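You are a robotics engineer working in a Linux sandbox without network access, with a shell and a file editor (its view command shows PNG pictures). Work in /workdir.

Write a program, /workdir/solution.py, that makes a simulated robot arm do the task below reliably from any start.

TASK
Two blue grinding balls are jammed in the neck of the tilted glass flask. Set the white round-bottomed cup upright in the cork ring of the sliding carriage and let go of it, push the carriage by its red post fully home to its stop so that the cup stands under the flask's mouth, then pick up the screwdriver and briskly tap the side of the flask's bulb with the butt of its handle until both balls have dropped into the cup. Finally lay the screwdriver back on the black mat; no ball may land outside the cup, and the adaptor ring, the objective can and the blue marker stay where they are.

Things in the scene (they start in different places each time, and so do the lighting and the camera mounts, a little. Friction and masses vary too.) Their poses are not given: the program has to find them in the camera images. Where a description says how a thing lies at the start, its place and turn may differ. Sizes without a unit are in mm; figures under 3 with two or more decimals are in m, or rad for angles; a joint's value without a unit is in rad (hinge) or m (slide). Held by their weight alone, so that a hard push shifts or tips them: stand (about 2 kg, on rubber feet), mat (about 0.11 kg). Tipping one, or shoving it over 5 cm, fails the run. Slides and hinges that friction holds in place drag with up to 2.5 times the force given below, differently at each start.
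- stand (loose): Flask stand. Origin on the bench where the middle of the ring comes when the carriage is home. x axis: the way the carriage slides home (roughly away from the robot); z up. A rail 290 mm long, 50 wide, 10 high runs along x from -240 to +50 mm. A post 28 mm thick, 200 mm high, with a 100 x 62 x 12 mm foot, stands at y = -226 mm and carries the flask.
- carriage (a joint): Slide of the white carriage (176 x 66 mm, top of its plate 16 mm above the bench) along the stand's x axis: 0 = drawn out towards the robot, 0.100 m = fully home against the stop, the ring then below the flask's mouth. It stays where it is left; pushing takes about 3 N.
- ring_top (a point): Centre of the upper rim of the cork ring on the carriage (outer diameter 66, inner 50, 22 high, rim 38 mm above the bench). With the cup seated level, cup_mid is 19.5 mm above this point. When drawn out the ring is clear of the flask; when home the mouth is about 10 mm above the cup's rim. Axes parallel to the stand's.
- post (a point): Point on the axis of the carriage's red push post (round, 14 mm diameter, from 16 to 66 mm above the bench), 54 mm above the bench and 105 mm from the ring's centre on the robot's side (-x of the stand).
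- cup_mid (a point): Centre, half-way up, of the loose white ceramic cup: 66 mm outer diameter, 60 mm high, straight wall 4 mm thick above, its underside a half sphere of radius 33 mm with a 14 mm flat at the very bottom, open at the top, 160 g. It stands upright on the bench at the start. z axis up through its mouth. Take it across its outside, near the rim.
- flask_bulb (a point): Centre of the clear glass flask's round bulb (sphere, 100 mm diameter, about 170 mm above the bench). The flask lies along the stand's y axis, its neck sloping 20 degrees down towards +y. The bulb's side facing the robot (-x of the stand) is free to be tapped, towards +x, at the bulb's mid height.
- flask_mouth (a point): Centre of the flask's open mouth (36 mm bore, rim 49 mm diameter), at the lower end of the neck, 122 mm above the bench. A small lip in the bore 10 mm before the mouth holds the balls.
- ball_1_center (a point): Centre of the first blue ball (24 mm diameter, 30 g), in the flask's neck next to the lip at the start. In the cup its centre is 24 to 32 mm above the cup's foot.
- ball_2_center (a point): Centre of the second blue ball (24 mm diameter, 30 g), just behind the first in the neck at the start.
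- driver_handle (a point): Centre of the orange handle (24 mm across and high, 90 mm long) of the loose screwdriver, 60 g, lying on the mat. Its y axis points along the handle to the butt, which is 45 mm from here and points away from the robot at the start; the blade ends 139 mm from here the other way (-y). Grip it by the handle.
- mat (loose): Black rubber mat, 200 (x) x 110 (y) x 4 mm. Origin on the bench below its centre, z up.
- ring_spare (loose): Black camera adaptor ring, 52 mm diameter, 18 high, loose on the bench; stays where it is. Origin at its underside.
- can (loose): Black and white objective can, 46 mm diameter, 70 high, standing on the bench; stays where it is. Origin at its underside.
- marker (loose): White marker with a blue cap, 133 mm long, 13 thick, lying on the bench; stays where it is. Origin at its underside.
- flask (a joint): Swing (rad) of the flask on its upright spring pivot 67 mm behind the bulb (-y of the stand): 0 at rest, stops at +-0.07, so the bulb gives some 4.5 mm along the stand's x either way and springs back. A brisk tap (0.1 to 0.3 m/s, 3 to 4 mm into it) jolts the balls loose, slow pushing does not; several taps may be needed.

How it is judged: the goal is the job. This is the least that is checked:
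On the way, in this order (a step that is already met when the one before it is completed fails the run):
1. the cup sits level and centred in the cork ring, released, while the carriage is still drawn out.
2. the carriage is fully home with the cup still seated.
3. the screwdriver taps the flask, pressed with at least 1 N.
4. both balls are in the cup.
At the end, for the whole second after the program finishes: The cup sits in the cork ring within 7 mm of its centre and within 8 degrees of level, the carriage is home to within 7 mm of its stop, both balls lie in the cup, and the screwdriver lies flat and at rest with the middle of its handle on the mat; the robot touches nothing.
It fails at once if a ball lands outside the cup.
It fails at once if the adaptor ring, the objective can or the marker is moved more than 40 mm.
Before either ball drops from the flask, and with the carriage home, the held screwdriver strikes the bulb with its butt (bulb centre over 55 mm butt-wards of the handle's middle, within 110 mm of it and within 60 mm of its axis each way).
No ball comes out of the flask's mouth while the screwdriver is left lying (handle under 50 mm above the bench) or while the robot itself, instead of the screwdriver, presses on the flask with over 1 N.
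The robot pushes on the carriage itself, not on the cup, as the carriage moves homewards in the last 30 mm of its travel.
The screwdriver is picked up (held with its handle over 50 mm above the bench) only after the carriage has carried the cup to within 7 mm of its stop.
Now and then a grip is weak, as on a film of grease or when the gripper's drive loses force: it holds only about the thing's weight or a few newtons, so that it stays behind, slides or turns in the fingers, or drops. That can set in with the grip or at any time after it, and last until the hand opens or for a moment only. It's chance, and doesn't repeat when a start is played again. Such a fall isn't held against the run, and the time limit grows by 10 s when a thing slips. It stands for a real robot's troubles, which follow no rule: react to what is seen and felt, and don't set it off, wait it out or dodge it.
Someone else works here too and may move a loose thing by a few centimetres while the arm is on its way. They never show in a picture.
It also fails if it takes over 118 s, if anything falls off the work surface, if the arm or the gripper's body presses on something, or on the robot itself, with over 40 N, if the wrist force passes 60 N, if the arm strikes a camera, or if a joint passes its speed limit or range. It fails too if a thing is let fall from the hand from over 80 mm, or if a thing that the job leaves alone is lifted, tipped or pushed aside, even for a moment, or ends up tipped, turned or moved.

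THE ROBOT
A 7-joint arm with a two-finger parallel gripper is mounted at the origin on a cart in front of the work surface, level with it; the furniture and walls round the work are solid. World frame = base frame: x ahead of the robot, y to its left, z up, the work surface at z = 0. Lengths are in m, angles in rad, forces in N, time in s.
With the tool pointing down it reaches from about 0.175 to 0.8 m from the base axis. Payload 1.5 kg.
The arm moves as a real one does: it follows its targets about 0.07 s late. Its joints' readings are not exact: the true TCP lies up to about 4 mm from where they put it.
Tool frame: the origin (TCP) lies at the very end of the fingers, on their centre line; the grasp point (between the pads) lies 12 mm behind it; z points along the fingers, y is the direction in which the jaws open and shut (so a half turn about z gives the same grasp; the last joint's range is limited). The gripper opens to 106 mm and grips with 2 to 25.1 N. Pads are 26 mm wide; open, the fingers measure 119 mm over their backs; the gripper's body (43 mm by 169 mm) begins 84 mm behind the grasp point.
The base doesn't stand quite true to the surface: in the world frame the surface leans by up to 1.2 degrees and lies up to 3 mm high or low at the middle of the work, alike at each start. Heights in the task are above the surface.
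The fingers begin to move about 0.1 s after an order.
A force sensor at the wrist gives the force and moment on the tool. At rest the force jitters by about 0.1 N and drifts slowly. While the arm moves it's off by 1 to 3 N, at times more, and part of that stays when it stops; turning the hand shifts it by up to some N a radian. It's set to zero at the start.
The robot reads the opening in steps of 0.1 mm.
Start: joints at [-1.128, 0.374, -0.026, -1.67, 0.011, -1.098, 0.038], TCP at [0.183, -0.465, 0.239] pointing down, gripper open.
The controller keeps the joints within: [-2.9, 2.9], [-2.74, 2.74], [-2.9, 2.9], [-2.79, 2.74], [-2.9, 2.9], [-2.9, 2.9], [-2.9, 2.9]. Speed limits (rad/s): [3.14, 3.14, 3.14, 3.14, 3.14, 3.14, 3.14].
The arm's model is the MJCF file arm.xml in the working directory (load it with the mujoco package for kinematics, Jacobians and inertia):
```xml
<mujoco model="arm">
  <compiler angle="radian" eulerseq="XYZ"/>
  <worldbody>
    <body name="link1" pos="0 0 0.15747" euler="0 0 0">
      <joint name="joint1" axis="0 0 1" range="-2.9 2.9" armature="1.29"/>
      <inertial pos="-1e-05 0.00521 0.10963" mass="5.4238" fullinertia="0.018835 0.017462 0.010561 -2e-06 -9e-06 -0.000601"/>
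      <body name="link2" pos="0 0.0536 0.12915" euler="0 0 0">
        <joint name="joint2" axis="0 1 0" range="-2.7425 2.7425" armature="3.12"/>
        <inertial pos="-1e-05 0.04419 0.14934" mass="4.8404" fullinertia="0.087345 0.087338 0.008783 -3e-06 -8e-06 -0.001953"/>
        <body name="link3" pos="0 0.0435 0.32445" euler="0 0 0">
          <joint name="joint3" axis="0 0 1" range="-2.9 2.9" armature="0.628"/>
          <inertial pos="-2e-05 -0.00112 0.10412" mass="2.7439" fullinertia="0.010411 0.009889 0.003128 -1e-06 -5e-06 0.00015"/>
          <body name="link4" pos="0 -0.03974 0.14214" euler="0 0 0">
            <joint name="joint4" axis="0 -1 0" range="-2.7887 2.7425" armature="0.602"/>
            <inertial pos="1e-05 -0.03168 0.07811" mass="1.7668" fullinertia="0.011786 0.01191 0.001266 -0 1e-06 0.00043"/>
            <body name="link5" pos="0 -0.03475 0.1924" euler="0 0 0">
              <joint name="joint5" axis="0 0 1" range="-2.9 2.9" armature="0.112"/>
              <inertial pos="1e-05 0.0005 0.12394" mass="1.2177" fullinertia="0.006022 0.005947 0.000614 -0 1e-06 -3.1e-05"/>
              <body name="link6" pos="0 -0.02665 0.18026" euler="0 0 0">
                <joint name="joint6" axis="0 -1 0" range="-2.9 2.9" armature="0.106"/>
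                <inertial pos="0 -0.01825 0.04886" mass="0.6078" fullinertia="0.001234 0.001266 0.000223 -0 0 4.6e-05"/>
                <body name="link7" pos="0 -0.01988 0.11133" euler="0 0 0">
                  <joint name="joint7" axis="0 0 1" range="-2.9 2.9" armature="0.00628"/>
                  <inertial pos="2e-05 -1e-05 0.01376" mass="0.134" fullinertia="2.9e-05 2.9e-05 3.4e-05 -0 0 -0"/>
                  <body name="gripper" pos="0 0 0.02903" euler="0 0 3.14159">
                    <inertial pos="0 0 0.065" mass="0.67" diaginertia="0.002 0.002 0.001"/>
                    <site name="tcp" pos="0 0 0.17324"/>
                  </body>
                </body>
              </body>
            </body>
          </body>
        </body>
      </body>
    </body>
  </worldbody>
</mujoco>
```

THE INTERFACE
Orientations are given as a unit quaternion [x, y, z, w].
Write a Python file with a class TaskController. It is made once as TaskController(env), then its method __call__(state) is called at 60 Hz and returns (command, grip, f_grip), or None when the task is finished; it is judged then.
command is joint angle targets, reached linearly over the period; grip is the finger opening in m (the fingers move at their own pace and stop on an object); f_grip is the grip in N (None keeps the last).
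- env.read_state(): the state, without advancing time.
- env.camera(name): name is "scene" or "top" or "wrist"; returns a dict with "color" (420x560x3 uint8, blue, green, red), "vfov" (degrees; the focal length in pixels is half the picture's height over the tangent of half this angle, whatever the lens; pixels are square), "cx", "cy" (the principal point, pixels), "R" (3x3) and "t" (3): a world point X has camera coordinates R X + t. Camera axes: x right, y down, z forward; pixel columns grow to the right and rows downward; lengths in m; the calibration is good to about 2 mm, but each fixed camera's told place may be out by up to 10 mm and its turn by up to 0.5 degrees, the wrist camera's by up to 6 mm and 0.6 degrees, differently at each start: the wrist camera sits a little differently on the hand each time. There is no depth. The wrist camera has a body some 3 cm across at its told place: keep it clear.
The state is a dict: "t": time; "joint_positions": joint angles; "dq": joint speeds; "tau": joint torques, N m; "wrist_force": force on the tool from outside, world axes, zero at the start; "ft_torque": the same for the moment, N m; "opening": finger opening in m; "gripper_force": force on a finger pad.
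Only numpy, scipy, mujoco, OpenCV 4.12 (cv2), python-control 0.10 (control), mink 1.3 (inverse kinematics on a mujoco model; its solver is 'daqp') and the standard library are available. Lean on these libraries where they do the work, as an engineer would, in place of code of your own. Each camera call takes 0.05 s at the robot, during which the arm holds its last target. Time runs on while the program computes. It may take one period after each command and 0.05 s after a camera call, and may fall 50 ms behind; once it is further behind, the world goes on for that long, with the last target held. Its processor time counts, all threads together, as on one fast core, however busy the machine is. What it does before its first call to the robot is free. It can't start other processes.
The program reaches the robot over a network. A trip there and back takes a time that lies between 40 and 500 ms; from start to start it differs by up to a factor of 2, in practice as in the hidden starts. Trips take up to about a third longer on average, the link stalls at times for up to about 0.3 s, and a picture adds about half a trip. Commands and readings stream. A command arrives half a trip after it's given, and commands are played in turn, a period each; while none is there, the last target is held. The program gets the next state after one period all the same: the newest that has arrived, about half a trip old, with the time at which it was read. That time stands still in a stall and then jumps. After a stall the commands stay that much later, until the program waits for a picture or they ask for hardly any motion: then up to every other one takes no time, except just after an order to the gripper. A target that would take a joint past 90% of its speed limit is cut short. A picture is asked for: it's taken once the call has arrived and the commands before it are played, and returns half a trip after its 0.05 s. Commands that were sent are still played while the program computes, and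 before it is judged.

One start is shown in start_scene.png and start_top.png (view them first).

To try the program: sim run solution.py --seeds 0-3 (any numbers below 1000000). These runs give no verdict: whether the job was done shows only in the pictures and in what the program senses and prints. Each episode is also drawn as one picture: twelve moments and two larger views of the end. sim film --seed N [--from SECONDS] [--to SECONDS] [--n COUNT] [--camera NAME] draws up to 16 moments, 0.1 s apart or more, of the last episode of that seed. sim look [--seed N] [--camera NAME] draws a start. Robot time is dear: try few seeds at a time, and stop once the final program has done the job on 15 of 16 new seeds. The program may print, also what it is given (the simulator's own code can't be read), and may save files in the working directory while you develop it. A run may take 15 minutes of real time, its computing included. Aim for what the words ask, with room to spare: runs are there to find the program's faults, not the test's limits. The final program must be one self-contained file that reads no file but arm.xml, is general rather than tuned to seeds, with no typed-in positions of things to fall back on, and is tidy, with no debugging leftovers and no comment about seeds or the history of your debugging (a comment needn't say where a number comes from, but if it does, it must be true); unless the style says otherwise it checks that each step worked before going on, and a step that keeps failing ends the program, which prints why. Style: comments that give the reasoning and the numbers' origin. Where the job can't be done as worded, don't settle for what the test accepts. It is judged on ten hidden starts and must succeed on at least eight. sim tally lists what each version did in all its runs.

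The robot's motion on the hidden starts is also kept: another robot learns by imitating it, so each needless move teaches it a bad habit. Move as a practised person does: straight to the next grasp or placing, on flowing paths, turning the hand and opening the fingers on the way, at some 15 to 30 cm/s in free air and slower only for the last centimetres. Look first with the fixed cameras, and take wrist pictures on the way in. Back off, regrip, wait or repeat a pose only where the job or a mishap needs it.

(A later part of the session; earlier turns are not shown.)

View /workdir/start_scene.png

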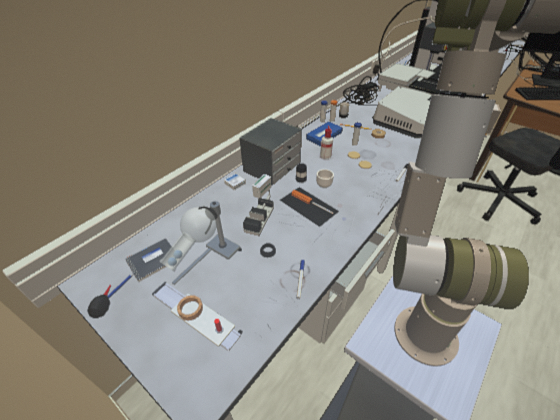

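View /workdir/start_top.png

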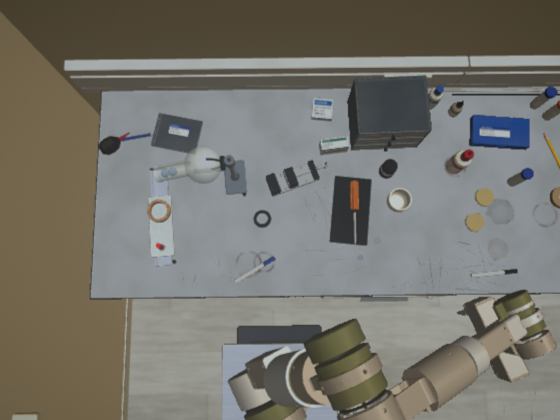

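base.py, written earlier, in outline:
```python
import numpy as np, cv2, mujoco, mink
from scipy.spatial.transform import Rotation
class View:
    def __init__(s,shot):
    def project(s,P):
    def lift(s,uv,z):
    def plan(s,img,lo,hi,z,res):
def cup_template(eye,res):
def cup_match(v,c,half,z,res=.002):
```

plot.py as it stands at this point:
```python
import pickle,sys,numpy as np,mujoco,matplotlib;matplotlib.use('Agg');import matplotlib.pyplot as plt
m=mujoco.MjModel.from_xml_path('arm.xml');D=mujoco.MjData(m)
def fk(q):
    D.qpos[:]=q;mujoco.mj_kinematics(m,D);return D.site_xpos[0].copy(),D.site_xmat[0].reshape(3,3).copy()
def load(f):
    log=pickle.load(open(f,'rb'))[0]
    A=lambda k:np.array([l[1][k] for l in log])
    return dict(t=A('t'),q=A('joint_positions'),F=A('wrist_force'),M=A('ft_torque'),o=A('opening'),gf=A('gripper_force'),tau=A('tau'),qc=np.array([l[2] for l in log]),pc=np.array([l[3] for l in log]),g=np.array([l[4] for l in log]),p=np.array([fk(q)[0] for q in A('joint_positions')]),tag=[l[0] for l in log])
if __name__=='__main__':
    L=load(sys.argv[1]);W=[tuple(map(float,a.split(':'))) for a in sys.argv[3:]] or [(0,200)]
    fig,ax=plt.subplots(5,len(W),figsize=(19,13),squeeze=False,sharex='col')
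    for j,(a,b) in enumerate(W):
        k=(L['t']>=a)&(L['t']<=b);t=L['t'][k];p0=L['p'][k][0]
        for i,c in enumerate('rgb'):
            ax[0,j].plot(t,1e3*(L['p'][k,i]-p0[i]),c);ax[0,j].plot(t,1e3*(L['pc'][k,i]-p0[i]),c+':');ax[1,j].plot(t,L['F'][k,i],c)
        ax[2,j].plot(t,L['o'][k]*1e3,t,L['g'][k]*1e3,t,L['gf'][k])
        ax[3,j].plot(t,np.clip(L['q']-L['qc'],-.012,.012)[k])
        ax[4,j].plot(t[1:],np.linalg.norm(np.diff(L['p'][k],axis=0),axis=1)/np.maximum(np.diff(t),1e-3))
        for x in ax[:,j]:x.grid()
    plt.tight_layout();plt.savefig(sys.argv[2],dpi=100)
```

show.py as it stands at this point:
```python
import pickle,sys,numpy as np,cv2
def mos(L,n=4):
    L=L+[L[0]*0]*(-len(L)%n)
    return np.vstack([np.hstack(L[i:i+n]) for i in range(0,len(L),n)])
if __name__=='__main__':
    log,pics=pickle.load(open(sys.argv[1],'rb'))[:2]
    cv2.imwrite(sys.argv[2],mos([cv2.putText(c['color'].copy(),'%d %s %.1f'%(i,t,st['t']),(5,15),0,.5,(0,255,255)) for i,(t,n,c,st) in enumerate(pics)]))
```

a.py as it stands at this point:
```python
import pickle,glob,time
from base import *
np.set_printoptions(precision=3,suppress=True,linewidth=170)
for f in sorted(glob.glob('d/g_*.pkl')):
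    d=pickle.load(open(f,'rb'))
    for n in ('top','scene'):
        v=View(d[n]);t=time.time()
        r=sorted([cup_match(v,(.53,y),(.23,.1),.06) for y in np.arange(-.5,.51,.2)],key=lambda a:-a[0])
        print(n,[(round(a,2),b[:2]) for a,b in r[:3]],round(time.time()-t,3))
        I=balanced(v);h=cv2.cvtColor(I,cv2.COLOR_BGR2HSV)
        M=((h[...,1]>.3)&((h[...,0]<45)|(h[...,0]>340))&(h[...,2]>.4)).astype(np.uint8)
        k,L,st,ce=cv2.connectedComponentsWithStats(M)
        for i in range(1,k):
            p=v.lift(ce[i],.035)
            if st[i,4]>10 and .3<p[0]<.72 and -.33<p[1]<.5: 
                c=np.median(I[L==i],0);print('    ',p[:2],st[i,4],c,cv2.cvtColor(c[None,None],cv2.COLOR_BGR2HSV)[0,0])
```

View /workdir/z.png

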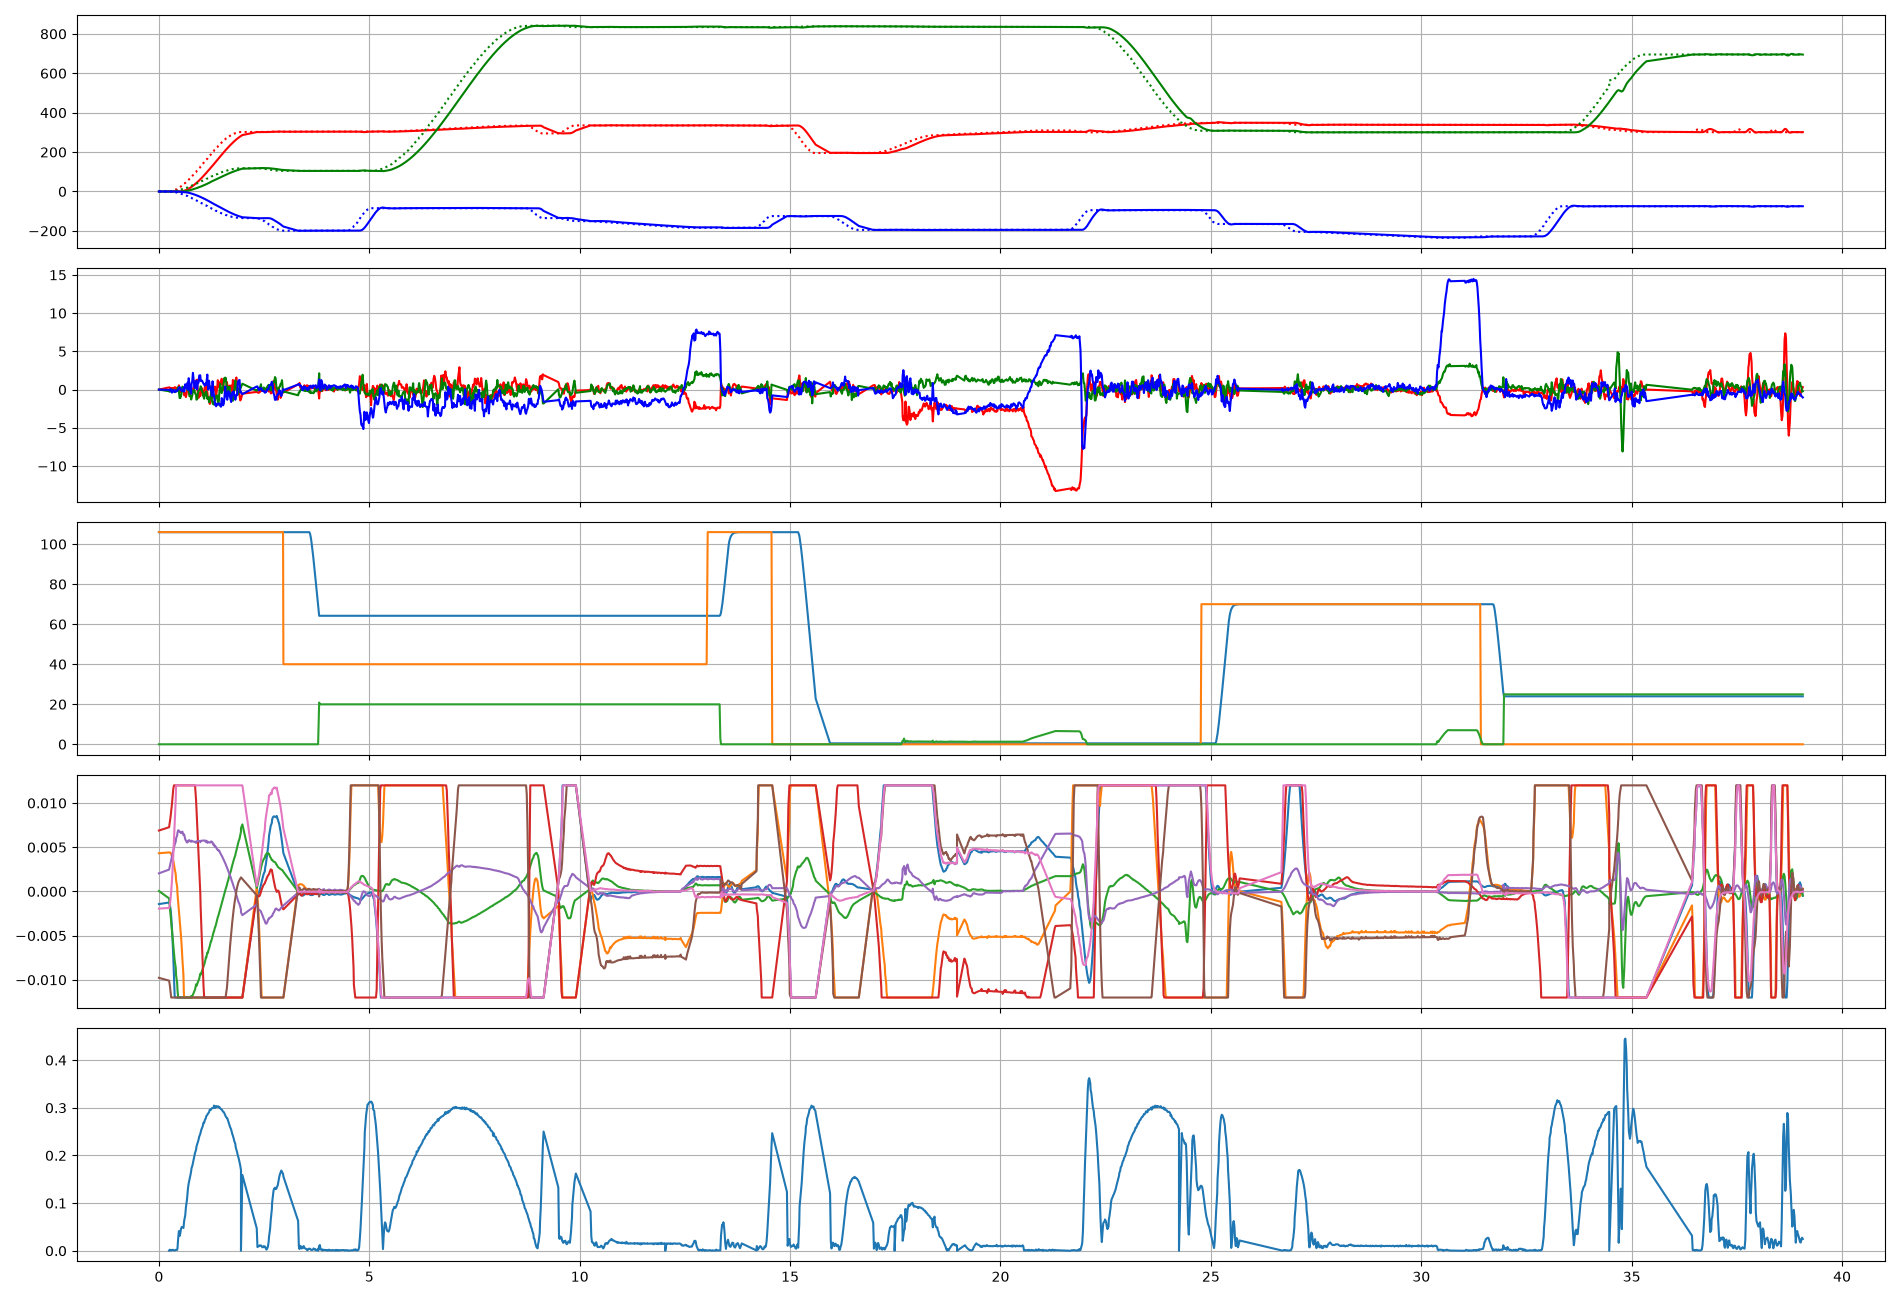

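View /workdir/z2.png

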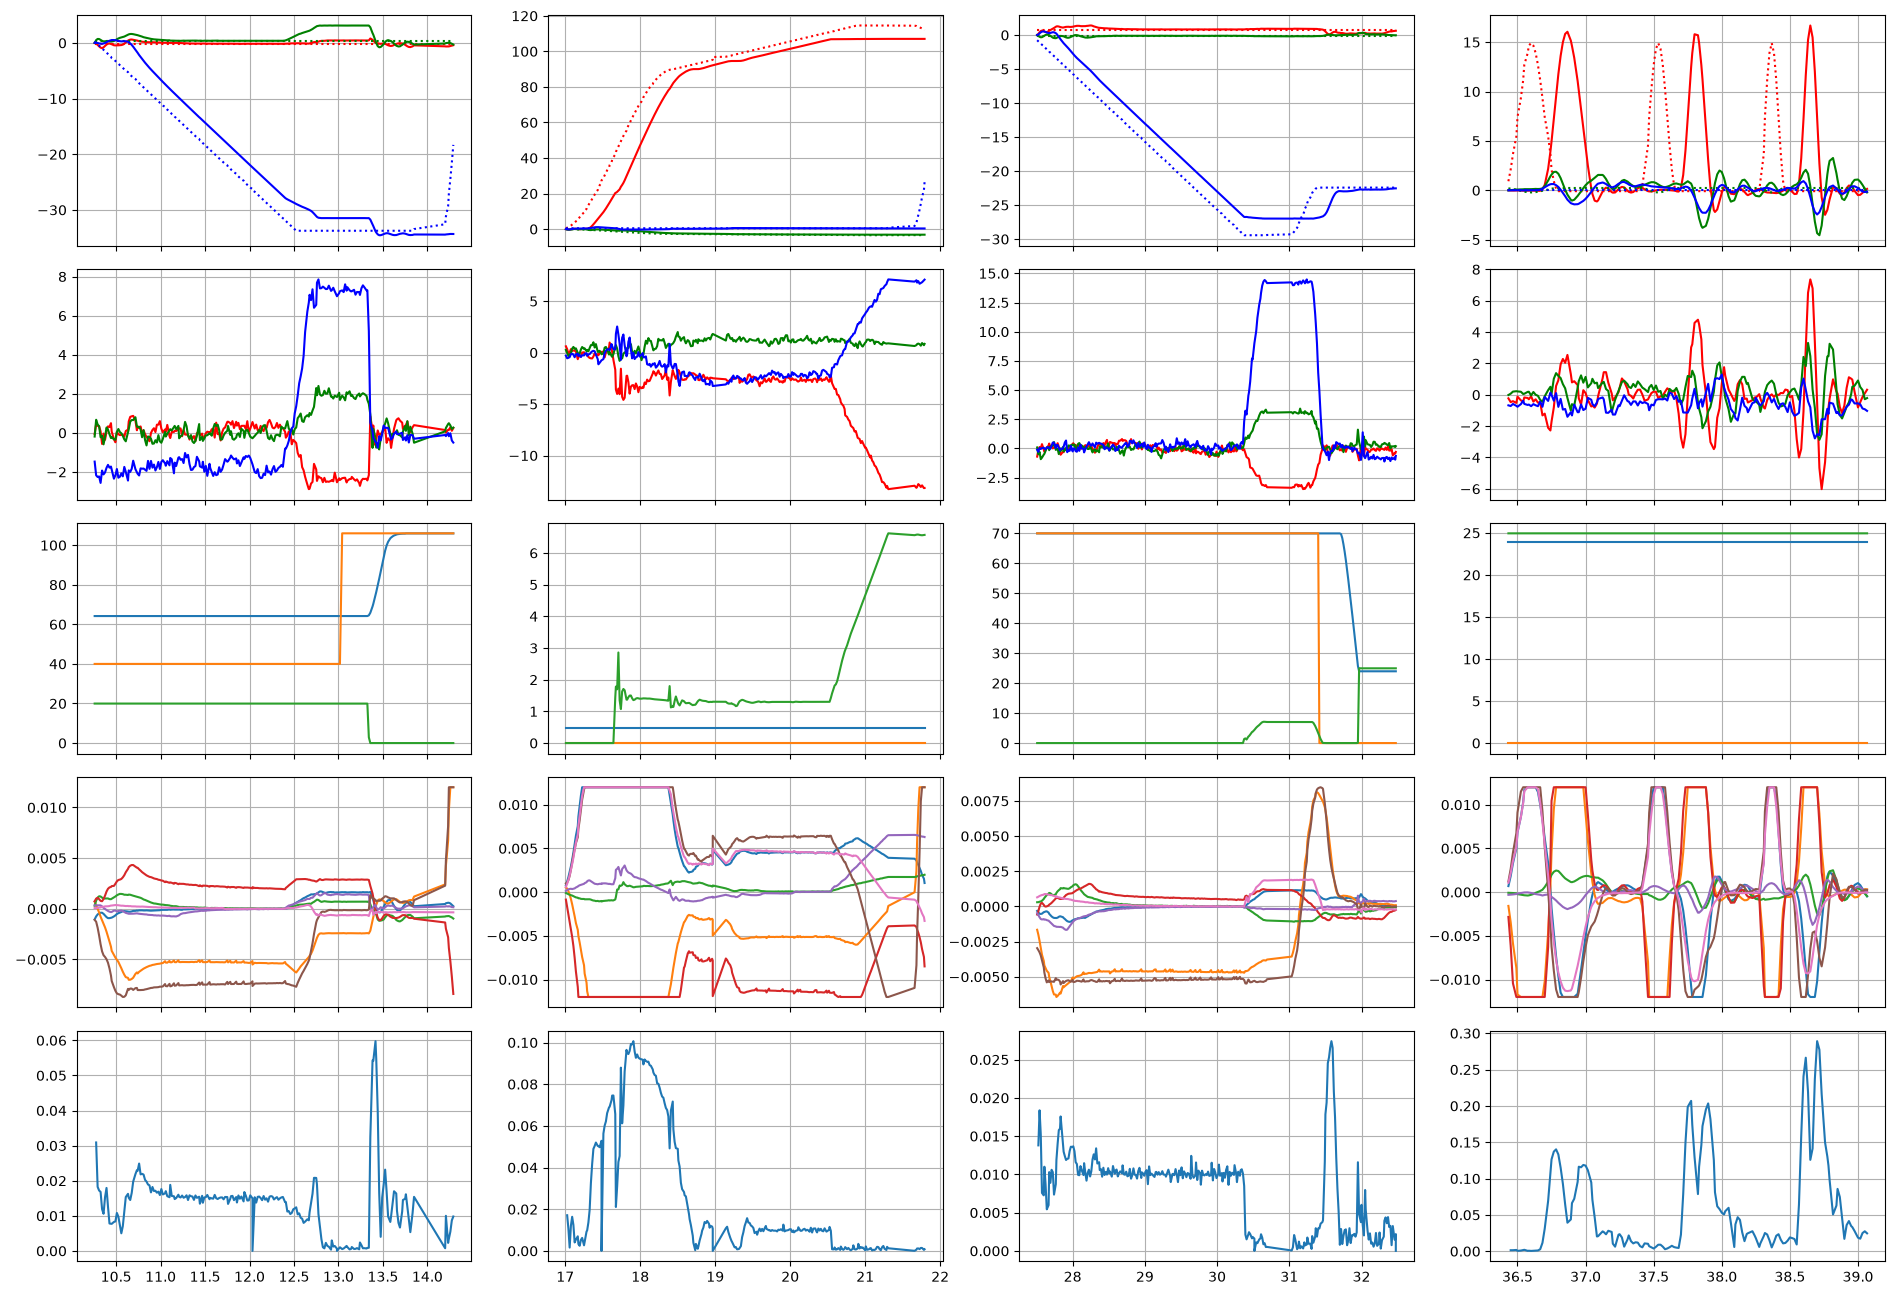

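```bash
cd /workdir; cat > a.py <<'E'
import pickle
from base import *
from plot import fk,load
from show import mos
np.set_printoptions(precision=4,suppress=True,linewidth=170)
log,P=pickle.load(open('d/s_1177.pkl','rb'))
print(log[0][1]['joint_positions'],P[0][3]['joint_positions'])
for t,n,c,st in P:
    if n=='wrist':
        p,R=fk(st['joint_positions']);v=View(c);print(t,R.T@(v.eye-p),p)
def crop(i,x,y,w=160):
    im=cv2.resize(P[i][2]['color'][y:y+w,x:x+w],(640,640),interpolation=cv2.INTER_CUBIC);return cv2.convertScaleAbs(im,alpha=1.4)
cv2.imwrite('z.png',mos([crop(1,10,240),crop(1,340,240),crop(3,190,80),crop(3,150,180,200),crop(14,140,170,240),crop(14,130,0,260)],3))
E
python a.py
```

View /workdir/z.png

```text
[-1.1278  0.3808 -0.0254 -1.6696  0.0126 -1.0985  0.0378] [-1.1278  0.3808 -0.0253 -1.6696  0.0126 -1.0985  0.0378]
cup_hover [ 0.0665  0.0127 -0.1513] [ 0.4857 -0.3459  0.0992]
cup_down [ 0.0659  0.0134 -0.1524] [ 0.4874 -0.3598  0.0354]
ring_back [ 0.0683  0.0137 -0.155 ] [0.4792 0.3778 0.1006]
ring_over [ 0.0651  0.0149 -0.1524] [0.5197 0.3689 0.0841]
released [ 0.0663  0.0136 -0.1521] [0.5191 0.3693 0.0498]
above [ 0.0667  0.0142 -0.1486] [0.519  0.3694 0.11  ]
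post_hi [ 0.0684  0.0129 -0.1523] [0.3801 0.3748 0.1108]
post_lo [ 0.066   0.0143 -0.1526] [0.3797 0.3742 0.0397]
home [ 0.0665  0.0139 -0.1521] [0.4865 0.371  0.0399]
handle [ 0.0667  0.0139 -0.1523] [ 0.5326 -0.156   0.0702]
handle_down [ 0.0664  0.0139 -0.1521] [ 0.5228 -0.1641  0.0023]
bulb [ 0.0663  0.0144 -0.152 ] [0.4852 0.2298 0.16  ]
```

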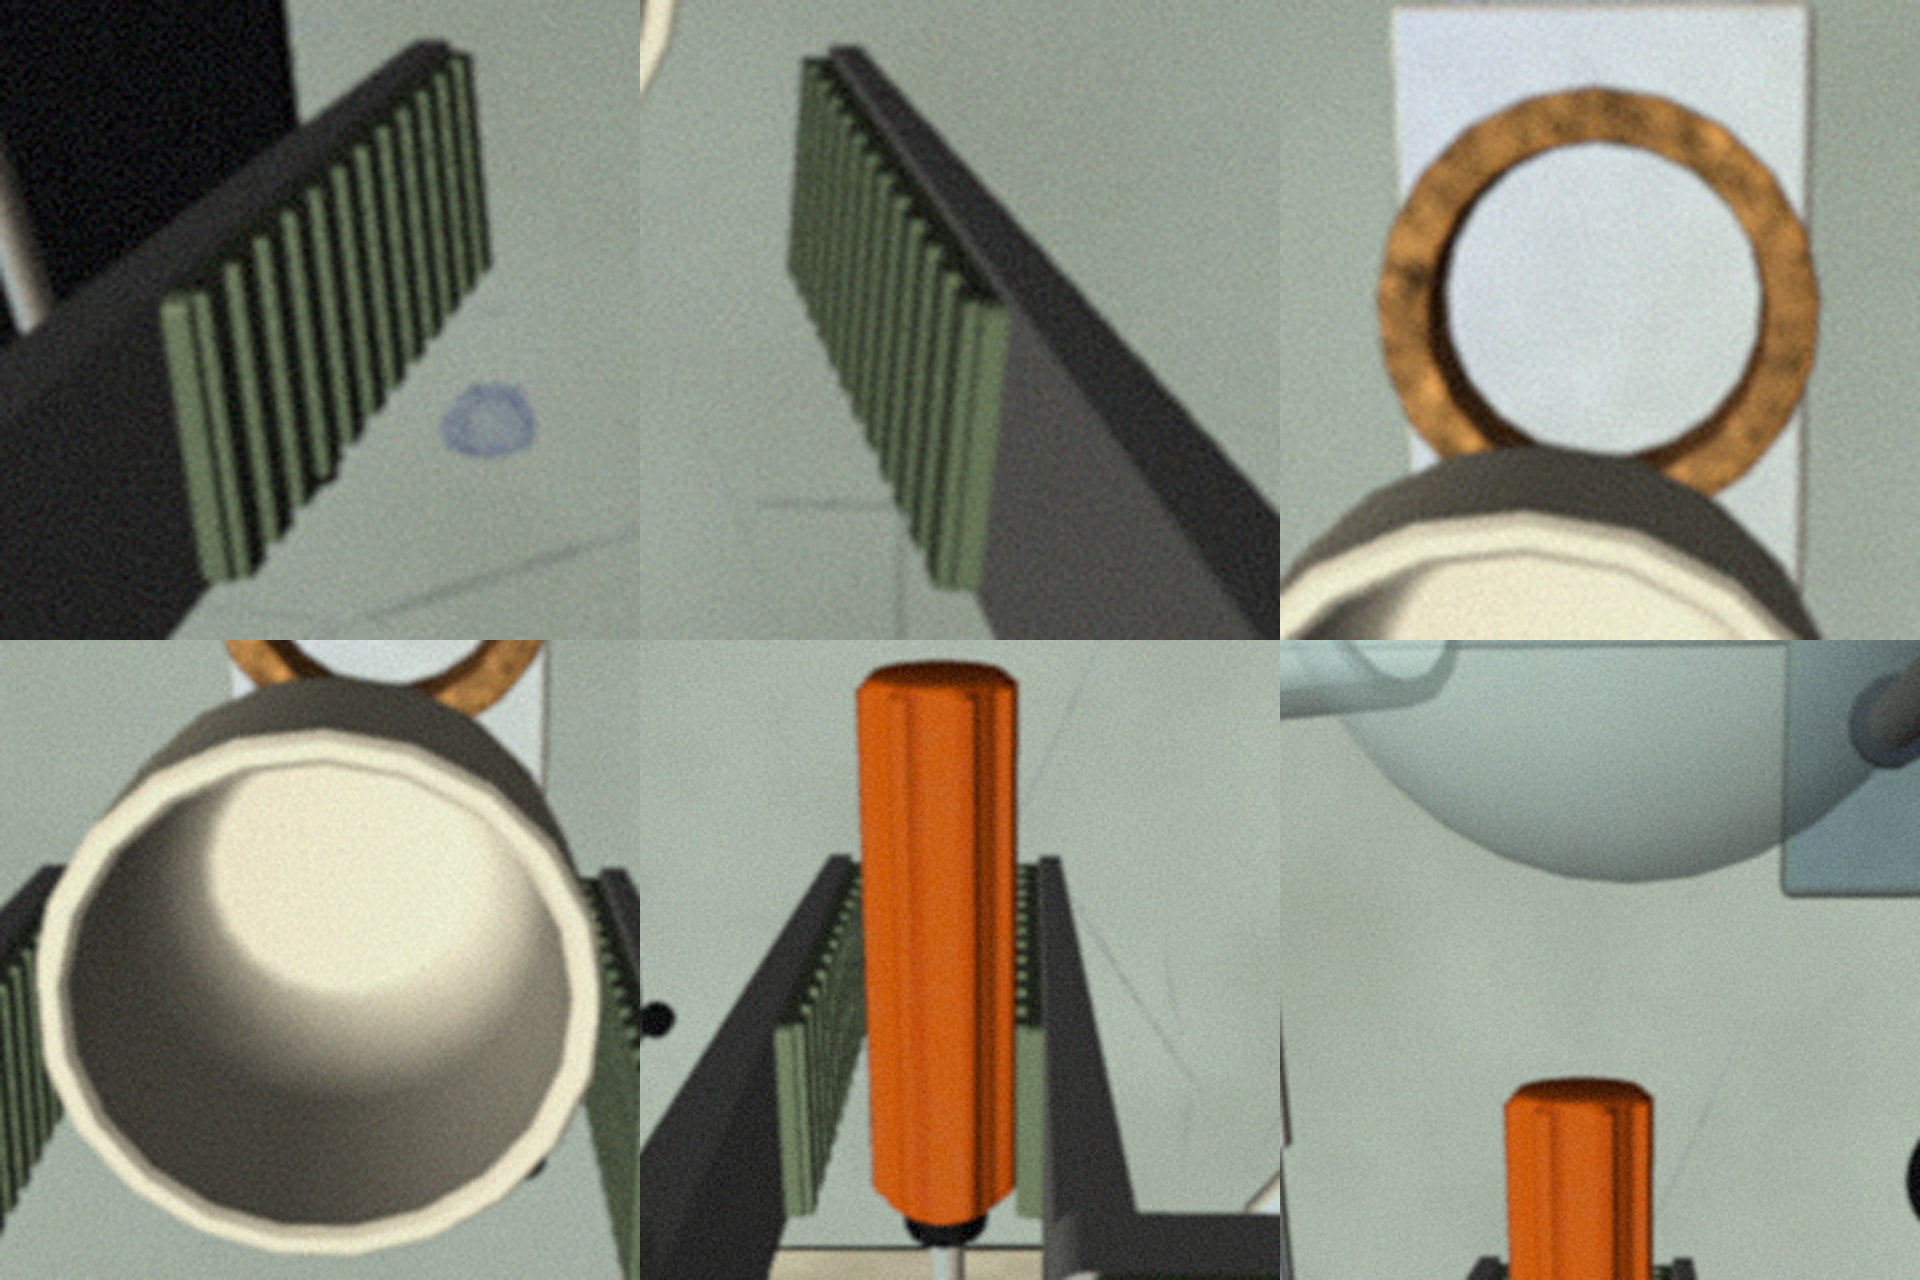

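```bash
cd /workdir; cat > p1.py <<'E'
"""Tap two jammed grinding balls out of a flask into a cup.

The job runs in five checked steps: seat the cup, push the carriage home, pick
up the screwdriver, tap the bulb, lay the screwdriver back.

The fixed cameras are only good to a centimetre or two (10 mm and 0.5 degrees
at 1.5 m), so they say where to go and whether the balls have dropped. All fine
work comes from the wrist camera. Wherever two things must meet (cup and ring,
butt and bulb) both are measured in one picture, so that the errors of camera
and joints cancel.

Units are m, rad, N and s. Sizes are from the task unless marked as measured.
"""
from collections import deque
from dataclasses import dataclass

import cv2
import mink
import mujoco
import numpy as np
from scipy.ndimage import convolve1d, map_coordinates
from scipy.optimize import least_squares
from scipy.spatial.transform import Rotation

DT = 1 / 60
UP = np.array([0.0, 0.0, 1.0])
# The part of the bench within the arm's reach, where things are searched for.
WORK_LO, WORK_HI = np.array([0.28, -0.60]), np.array([0.76, 0.55])

CUP_RADIUS, CUP_BORE, CUP_HEIGHT = 0.033, 0.029, 0.060
CUP_WALL = 0.02775      # rim to centre of the round bottom: 60 - sqrt(33^2 - 7^2) mm
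RING_RADIUS, RING_BORE, RING_HEIGHT, RING_TOP = 0.033, 0.025, 0.022, 0.038
SEATED_RIM = 0.0495     # cup's rim above the ring's: 19.5 mm + half the cup
FACETED = 0.987         # cup and ring show 16 facets: mean over corner radius
POST_RADIUS, POST_TOP, POST_LENGTH, POST_BEHIND = 0.007, 0.066, 0.050, 0.105
TRAVEL = 0.100
BULB_RADIUS, BULB_HEIGHT = 0.050, 0.170
BULB_ASIDE = 0.147      # measured, to the right of the rail; only a first guess
BALL_RADIUS = 0.012
HANDLE_RADIUS, HANDLE_HALF, BLADE_END = 0.012, 0.045, 0.139
MAT_LENGTH, MAT_WIDTH, MAT_THICK = 0.200, 0.110, 0.004
OPEN, PAD_HALF = 0.106, 0.013


def turn(yaw, pitch=0.0, roll=0.0):
    """Rotation matrix of a thing headed along yaw, nose down by pitch."""
    return Rotation.from_euler("ZYX", [yaw, pitch, roll]).as_matrix()


def heading(vector):
    return float(np.arctan2(vector[1], vector[0]))


def wrap(angle):
    return (angle + np.pi) % (2 * np.pi) - np.pi


def circle(radius, count=64):
    angle = np.linspace(0, 2 * np.pi, count, endpoint=False)
    return radius * np.column_stack([np.cos(angle), np.sin(angle), np.zeros(count)])


def in_work_area(points):
    return np.all((points[..., :2] > WORK_LO) & (points[..., :2] < WORK_HI), axis=-1)


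# ------------------------------------------------------------------- pictures

@dataclass
class Blob:
    """A patch of colour and the box round it on a level plane."""
    pixels: np.ndarray
    centre: np.ndarray
    length: float
    width: float
    yaw: float


class View:
    """One calibrated picture."""

    def __init__(self, shot):
        self.bgr = shot["color"].astype(np.float32)
        self.R = np.array(shot["R"])
        self.eye = -self.R.T @ np.array(shot["t"])
        self.focal = len(self.bgr) / 2 / np.tan(np.radians(shot["vfov"]) / 2)
        self.principal = np.array([shot["cx"], shot["cy"]])
        # Tint and exposure vary, so colours are taken relative to the bench,
        # which fills most of the work area and is lighter than most things on it.
        rows, cols = np.mgrid[0:self.bgr.shape[0]:8, 0:self.bgr.shape[1]:8]
        on_bench = in_work_area(self.lift(np.stack([cols, rows], -1), 0.0))
        if on_bench.any():
            bench = np.percentile(self.bgr[::8, ::8][on_bench], 65, axis=0)
            self.bgr /= np.maximum(bench, 1)
        self.grey = cv2.cvtColor(self.bgr, cv2.COLOR_BGR2GRAY)

    def project(self, points):
        local = (points - self.eye) @ self.R.T
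        return self.focal * local[..., :2] / local[..., 2:] + self.principal

    def lift(self, pixels, z):
        """The points at height z that show at the given pixels."""
        rays = (pixels - self.principal) / self.focal @ self.R[:2] + self.R[2]
        return self.eye + rays * (z - self.eye[2]) / rays[..., 2:]

    def plan(self, image, lo, hi, z, step):
        """The image resampled on a level grid: columns along x, rows along y."""
        K = np.diag([self.focal, self.focal, 1.0])
        K[:2, 2] = self.principal
        H = K @ self.R @ np.column_stack([[step, 0, 0], [0, step, 0], np.r_[lo, z] - self.eye])
        size = tuple(int(n) + 1 for n in np.round((hi - lo) / step))
        return cv2.warpPerspective(image, H, size, borderMode=cv2.BORDER_REPLICATE,
                                   flags=cv2.INTER_LINEAR | cv2.WARP_INVERSE_MAP)

    def sample(self, image, pixels):
        """Image values between pixels; NaN outside the picture."""
        return map_coordinates(image, [pixels[..., 1], pixels[..., 0]], order=1, cval=np.nan)

    def warm(self, hue_from, hue_to, strength):
        """Mask of the pixels in a range of hues (degrees, red = 0) with more red than blue."""
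        hue = cv2.cvtColor(self.bgr, cv2.COLOR_BGR2HSV)[..., 0]
        return (((hue - hue_from) % 360 < hue_to - hue_from)
                & (self.bgr[..., 2] - self.bgr[..., 0] > strength))

    def blobs(self, mask, z):
        """The mask's patches in the work area, taken to lie at height z."""
        found = []
        contours, _ = cv2.findContours(mask.astype(np.uint8), cv2.RETR_LIST, cv2.CHAIN_APPROX_NONE)
        for contour in contours:
            if cv2.contourArea(contour, oriented=True) > -4:      # a hole or a speck
                continue
            pixels = contour[:, 0].astype(float)
            millimetres = 1000 * self.lift(pixels, z)[:, :2]
            box = cv2.boxPoints(cv2.minAreaRect(millimetres.astype(np.float32))) / 1000
            short, long = sorted([box[1] - box[0], box[2] - box[1]], key=np.linalg.norm)
            centre = np.r_[box.mean(0), z].astype(float)
            if in_work_area(centre):
                found.append(Blob(pixels, centre, np.linalg.norm(long), np.linalg.norm(short),
                                  wrap(2 * heading(long)) / 2))
        return found

    def fit_edges(self, image, curves, signs, guess, spread, reaches):
        """Fit the 3D curves(x) to the image's edges; return x and the share of points on an edge.

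        signs tells which side of each curve is the lighter, spread how far x may
        be from the guess, reaches how many pixels to search in each round.
        """
        image = cv2.GaussianBlur(image, (0, 0), 0.8)
        x = guess = np.array(guess, float)
        for reach in reaches:
            pixels = self.project(curves(x))
            normal = np.gradient(pixels, axis=1)[..., ::-1] * [1, -1]
            normal *= np.reshape(signs, (-1, 1, 1)) / np.linalg.norm(normal, axis=-1, keepdims=True)
            pixels, normal = pixels.reshape(-1, 2), normal.reshape(-1, 2)
            offsets = np.arange(-reach, reach + 0.1, 0.25)
            line = pixels[:, None] + offsets[:, None] * normal[:, None]
            step = 0.75 * normal[:, None]
            slope = np.nan_to_num(self.sample(image, line + step) - self.sample(image, line - step))
            edge = line[np.arange(len(line)), slope.argmax(1)]
            seen = slope.max(1) > 0.03                            # clear of the pixel noise

            def residuals(x):
                miss = np.sum((self.project(curves(x)).reshape(-1, 2) - edge) * normal, axis=1)
                return np.r_[miss[seen], (x - guess) / spread]

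            x = least_squares(residuals, x, x_scale=spread, loss="cauchy",
                              f_scale=reach / 4, max_nfev=8).x
        return x, np.sum(np.abs(residuals(x)[:-len(x)]) < 1.5) / len(seen)

    def fit_outline(self, blob, corners, guess, spread):
        """Fit a convex solid, given by corners(x), to a blob; return x and the misfit in pixels.

        Two convex outlines match when they reach equally far in every direction.
        """
        directions = circle(1.0, 48)[:, :2].T
        extent = (blob.pixels @ directions).max(0)
        guess = np.array(guess, float)

        def residuals(x):
            miss = (self.project(corners(x)) @ directions).max(0) - extent
            return np.r_[miss, (x - guess) / spread]

        fit = least_squares(residuals, guess, x_scale=spread, loss="soft_l1", max_nfev=25)
        return fit.x, np.abs(fit.fun[:len(extent)]).mean()


# --------------------------------------------------------------------- things
E
cat > a.py <<'E'
import pickle,glob
from p1 import *
from plot import fk
from show import mos
np.set_printoptions(precision=2,suppress=True,linewidth=170)
V=[]
for f in sorted(glob.glob('d/g_*.pkl')):
    d=pickle.load(open(f,'rb'));V.append(View(d['wrist']));p,R=fk(d['st']['joint_positions'])
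    e0=R.T@(V[-1].eye-p);R0=V[-1].R@R
for f in glob.glob('d/s_*'):
    P=pickle.load(open(f,'rb'))[1]
    V+=[View(P[i][2]) for i in (1,5)]
for v in V: v.eye=e0;v.R=R0
def mk(G):
    zt,xr,yo,sl,sx=G
    L=np.array([[[-.009,.053,zt],[.009,.053,zt]],[[xr,.053,-.04],[xr,.053,-.005]],[[.013,yo,-.004],[.013+sx,yo+sl,-.05]]])
    L=np.concatenate([L,L[:,::-1]*[1,-1,1]]);L=np.linspace(L[:,0],L[:,1],20,axis=1)
    return lambda x:L@Rotation.from_rotvec(x[3:]).as_matrix().T+x[:3]
import p1
cost=[0]
ls=p1.least_squares
def L2(*a,**k):
    r=ls(*a,**k);cost[0]=r.cost;return r
p1.least_squares=L2
def ev(G,show=False):
    c=0;I=[];X=[]
    for v in V:
        x,sh=v.fit_edges(v.grey,mk(G),[1]*6,np.zeros(6),[.003]*3+[.005]*3,(20,8,3,2));c+=cost[0];X.append(x)
        if show:
            print(x*1e3,sh);im=cv2.resize(np.clip(v.bgr*150,0,255).astype(np.uint8),None,fx=1,fy=1)
            for u in v.project(mk(G)(x)).reshape(-1,2): cv2.circle(im,tuple(np.round(u).astype(int)),0,(0,0,255))
            I.append(im[200:])
    if show: cv2.imwrite('z.png',mos(I,3));print(np.mean(X[:10],0)*1e3)
    return c
from scipy.optimize import minimize
G=np.array([-1,-12,59,1,0.])
r=minimize(lambda g:ev(g/1e3),G,method='Nelder-Mead',options=dict(maxfev=200,initial_simplex=np.vstack([G,G+1.5*np.eye(5)])));print(r.x,r.fun)
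ev(r.x/1e3,True)
E
time python a.py
```

View /workdir/z.png

```text
[ -1.35 -12.08  59.6    1.58   0.41] 80.98043243233934
[-4.92  1.83  2.36 -3.67  0.17  4.23] 0.8916666666666667
[-2.96 -3.19  0.46  4.92 -0.32 -2.67] 0.9333333333333333
[-0.24  1.03 -1.25  7.01 -1.32 -0.63] 0.9666666666666667
[-3.87  2.67 -0.38 10.58 -1.38 -2.03] 0.875
[3.76 2.38 4.01 0.13 0.6  4.81] 0.9416666666666667
[ 0.53  0.93  6.12  4.67 -2.61 -4.55] 0.9416666666666667
[-0.94  2.72 -3.    6.98 -2.04 -0.21] 0.9333333333333333
[-1.01 -0.7   0.04  0.82 -5.06 -4.02] 0.9583333333333334
[-2.03 -1.06  0.25 -2.25 -0.15  6.17] 0.9416666666666667
[-0.54  3.36 -0.14  0.4   2.84  0.23] 0.8916666666666667
[-4.91  1.82  2.43 -3.34 -0.1   3.91] 0.875
[-4.9   1.8   2.43 -3.79  0.01  3.34] 0.9833333333333333
[-0.78 -4.66 -7.77 45.54 46.18 -0.41] 0.7833333333333333
[-2.94 -3.24  0.52  3.81 -0.74 -4.07] 0.9916666666666667
[-1.22  1.    0.85  2.96 -0.93  0.13]

real	0m39.069s
user	0m39.292s
sys	0m0.259s
```

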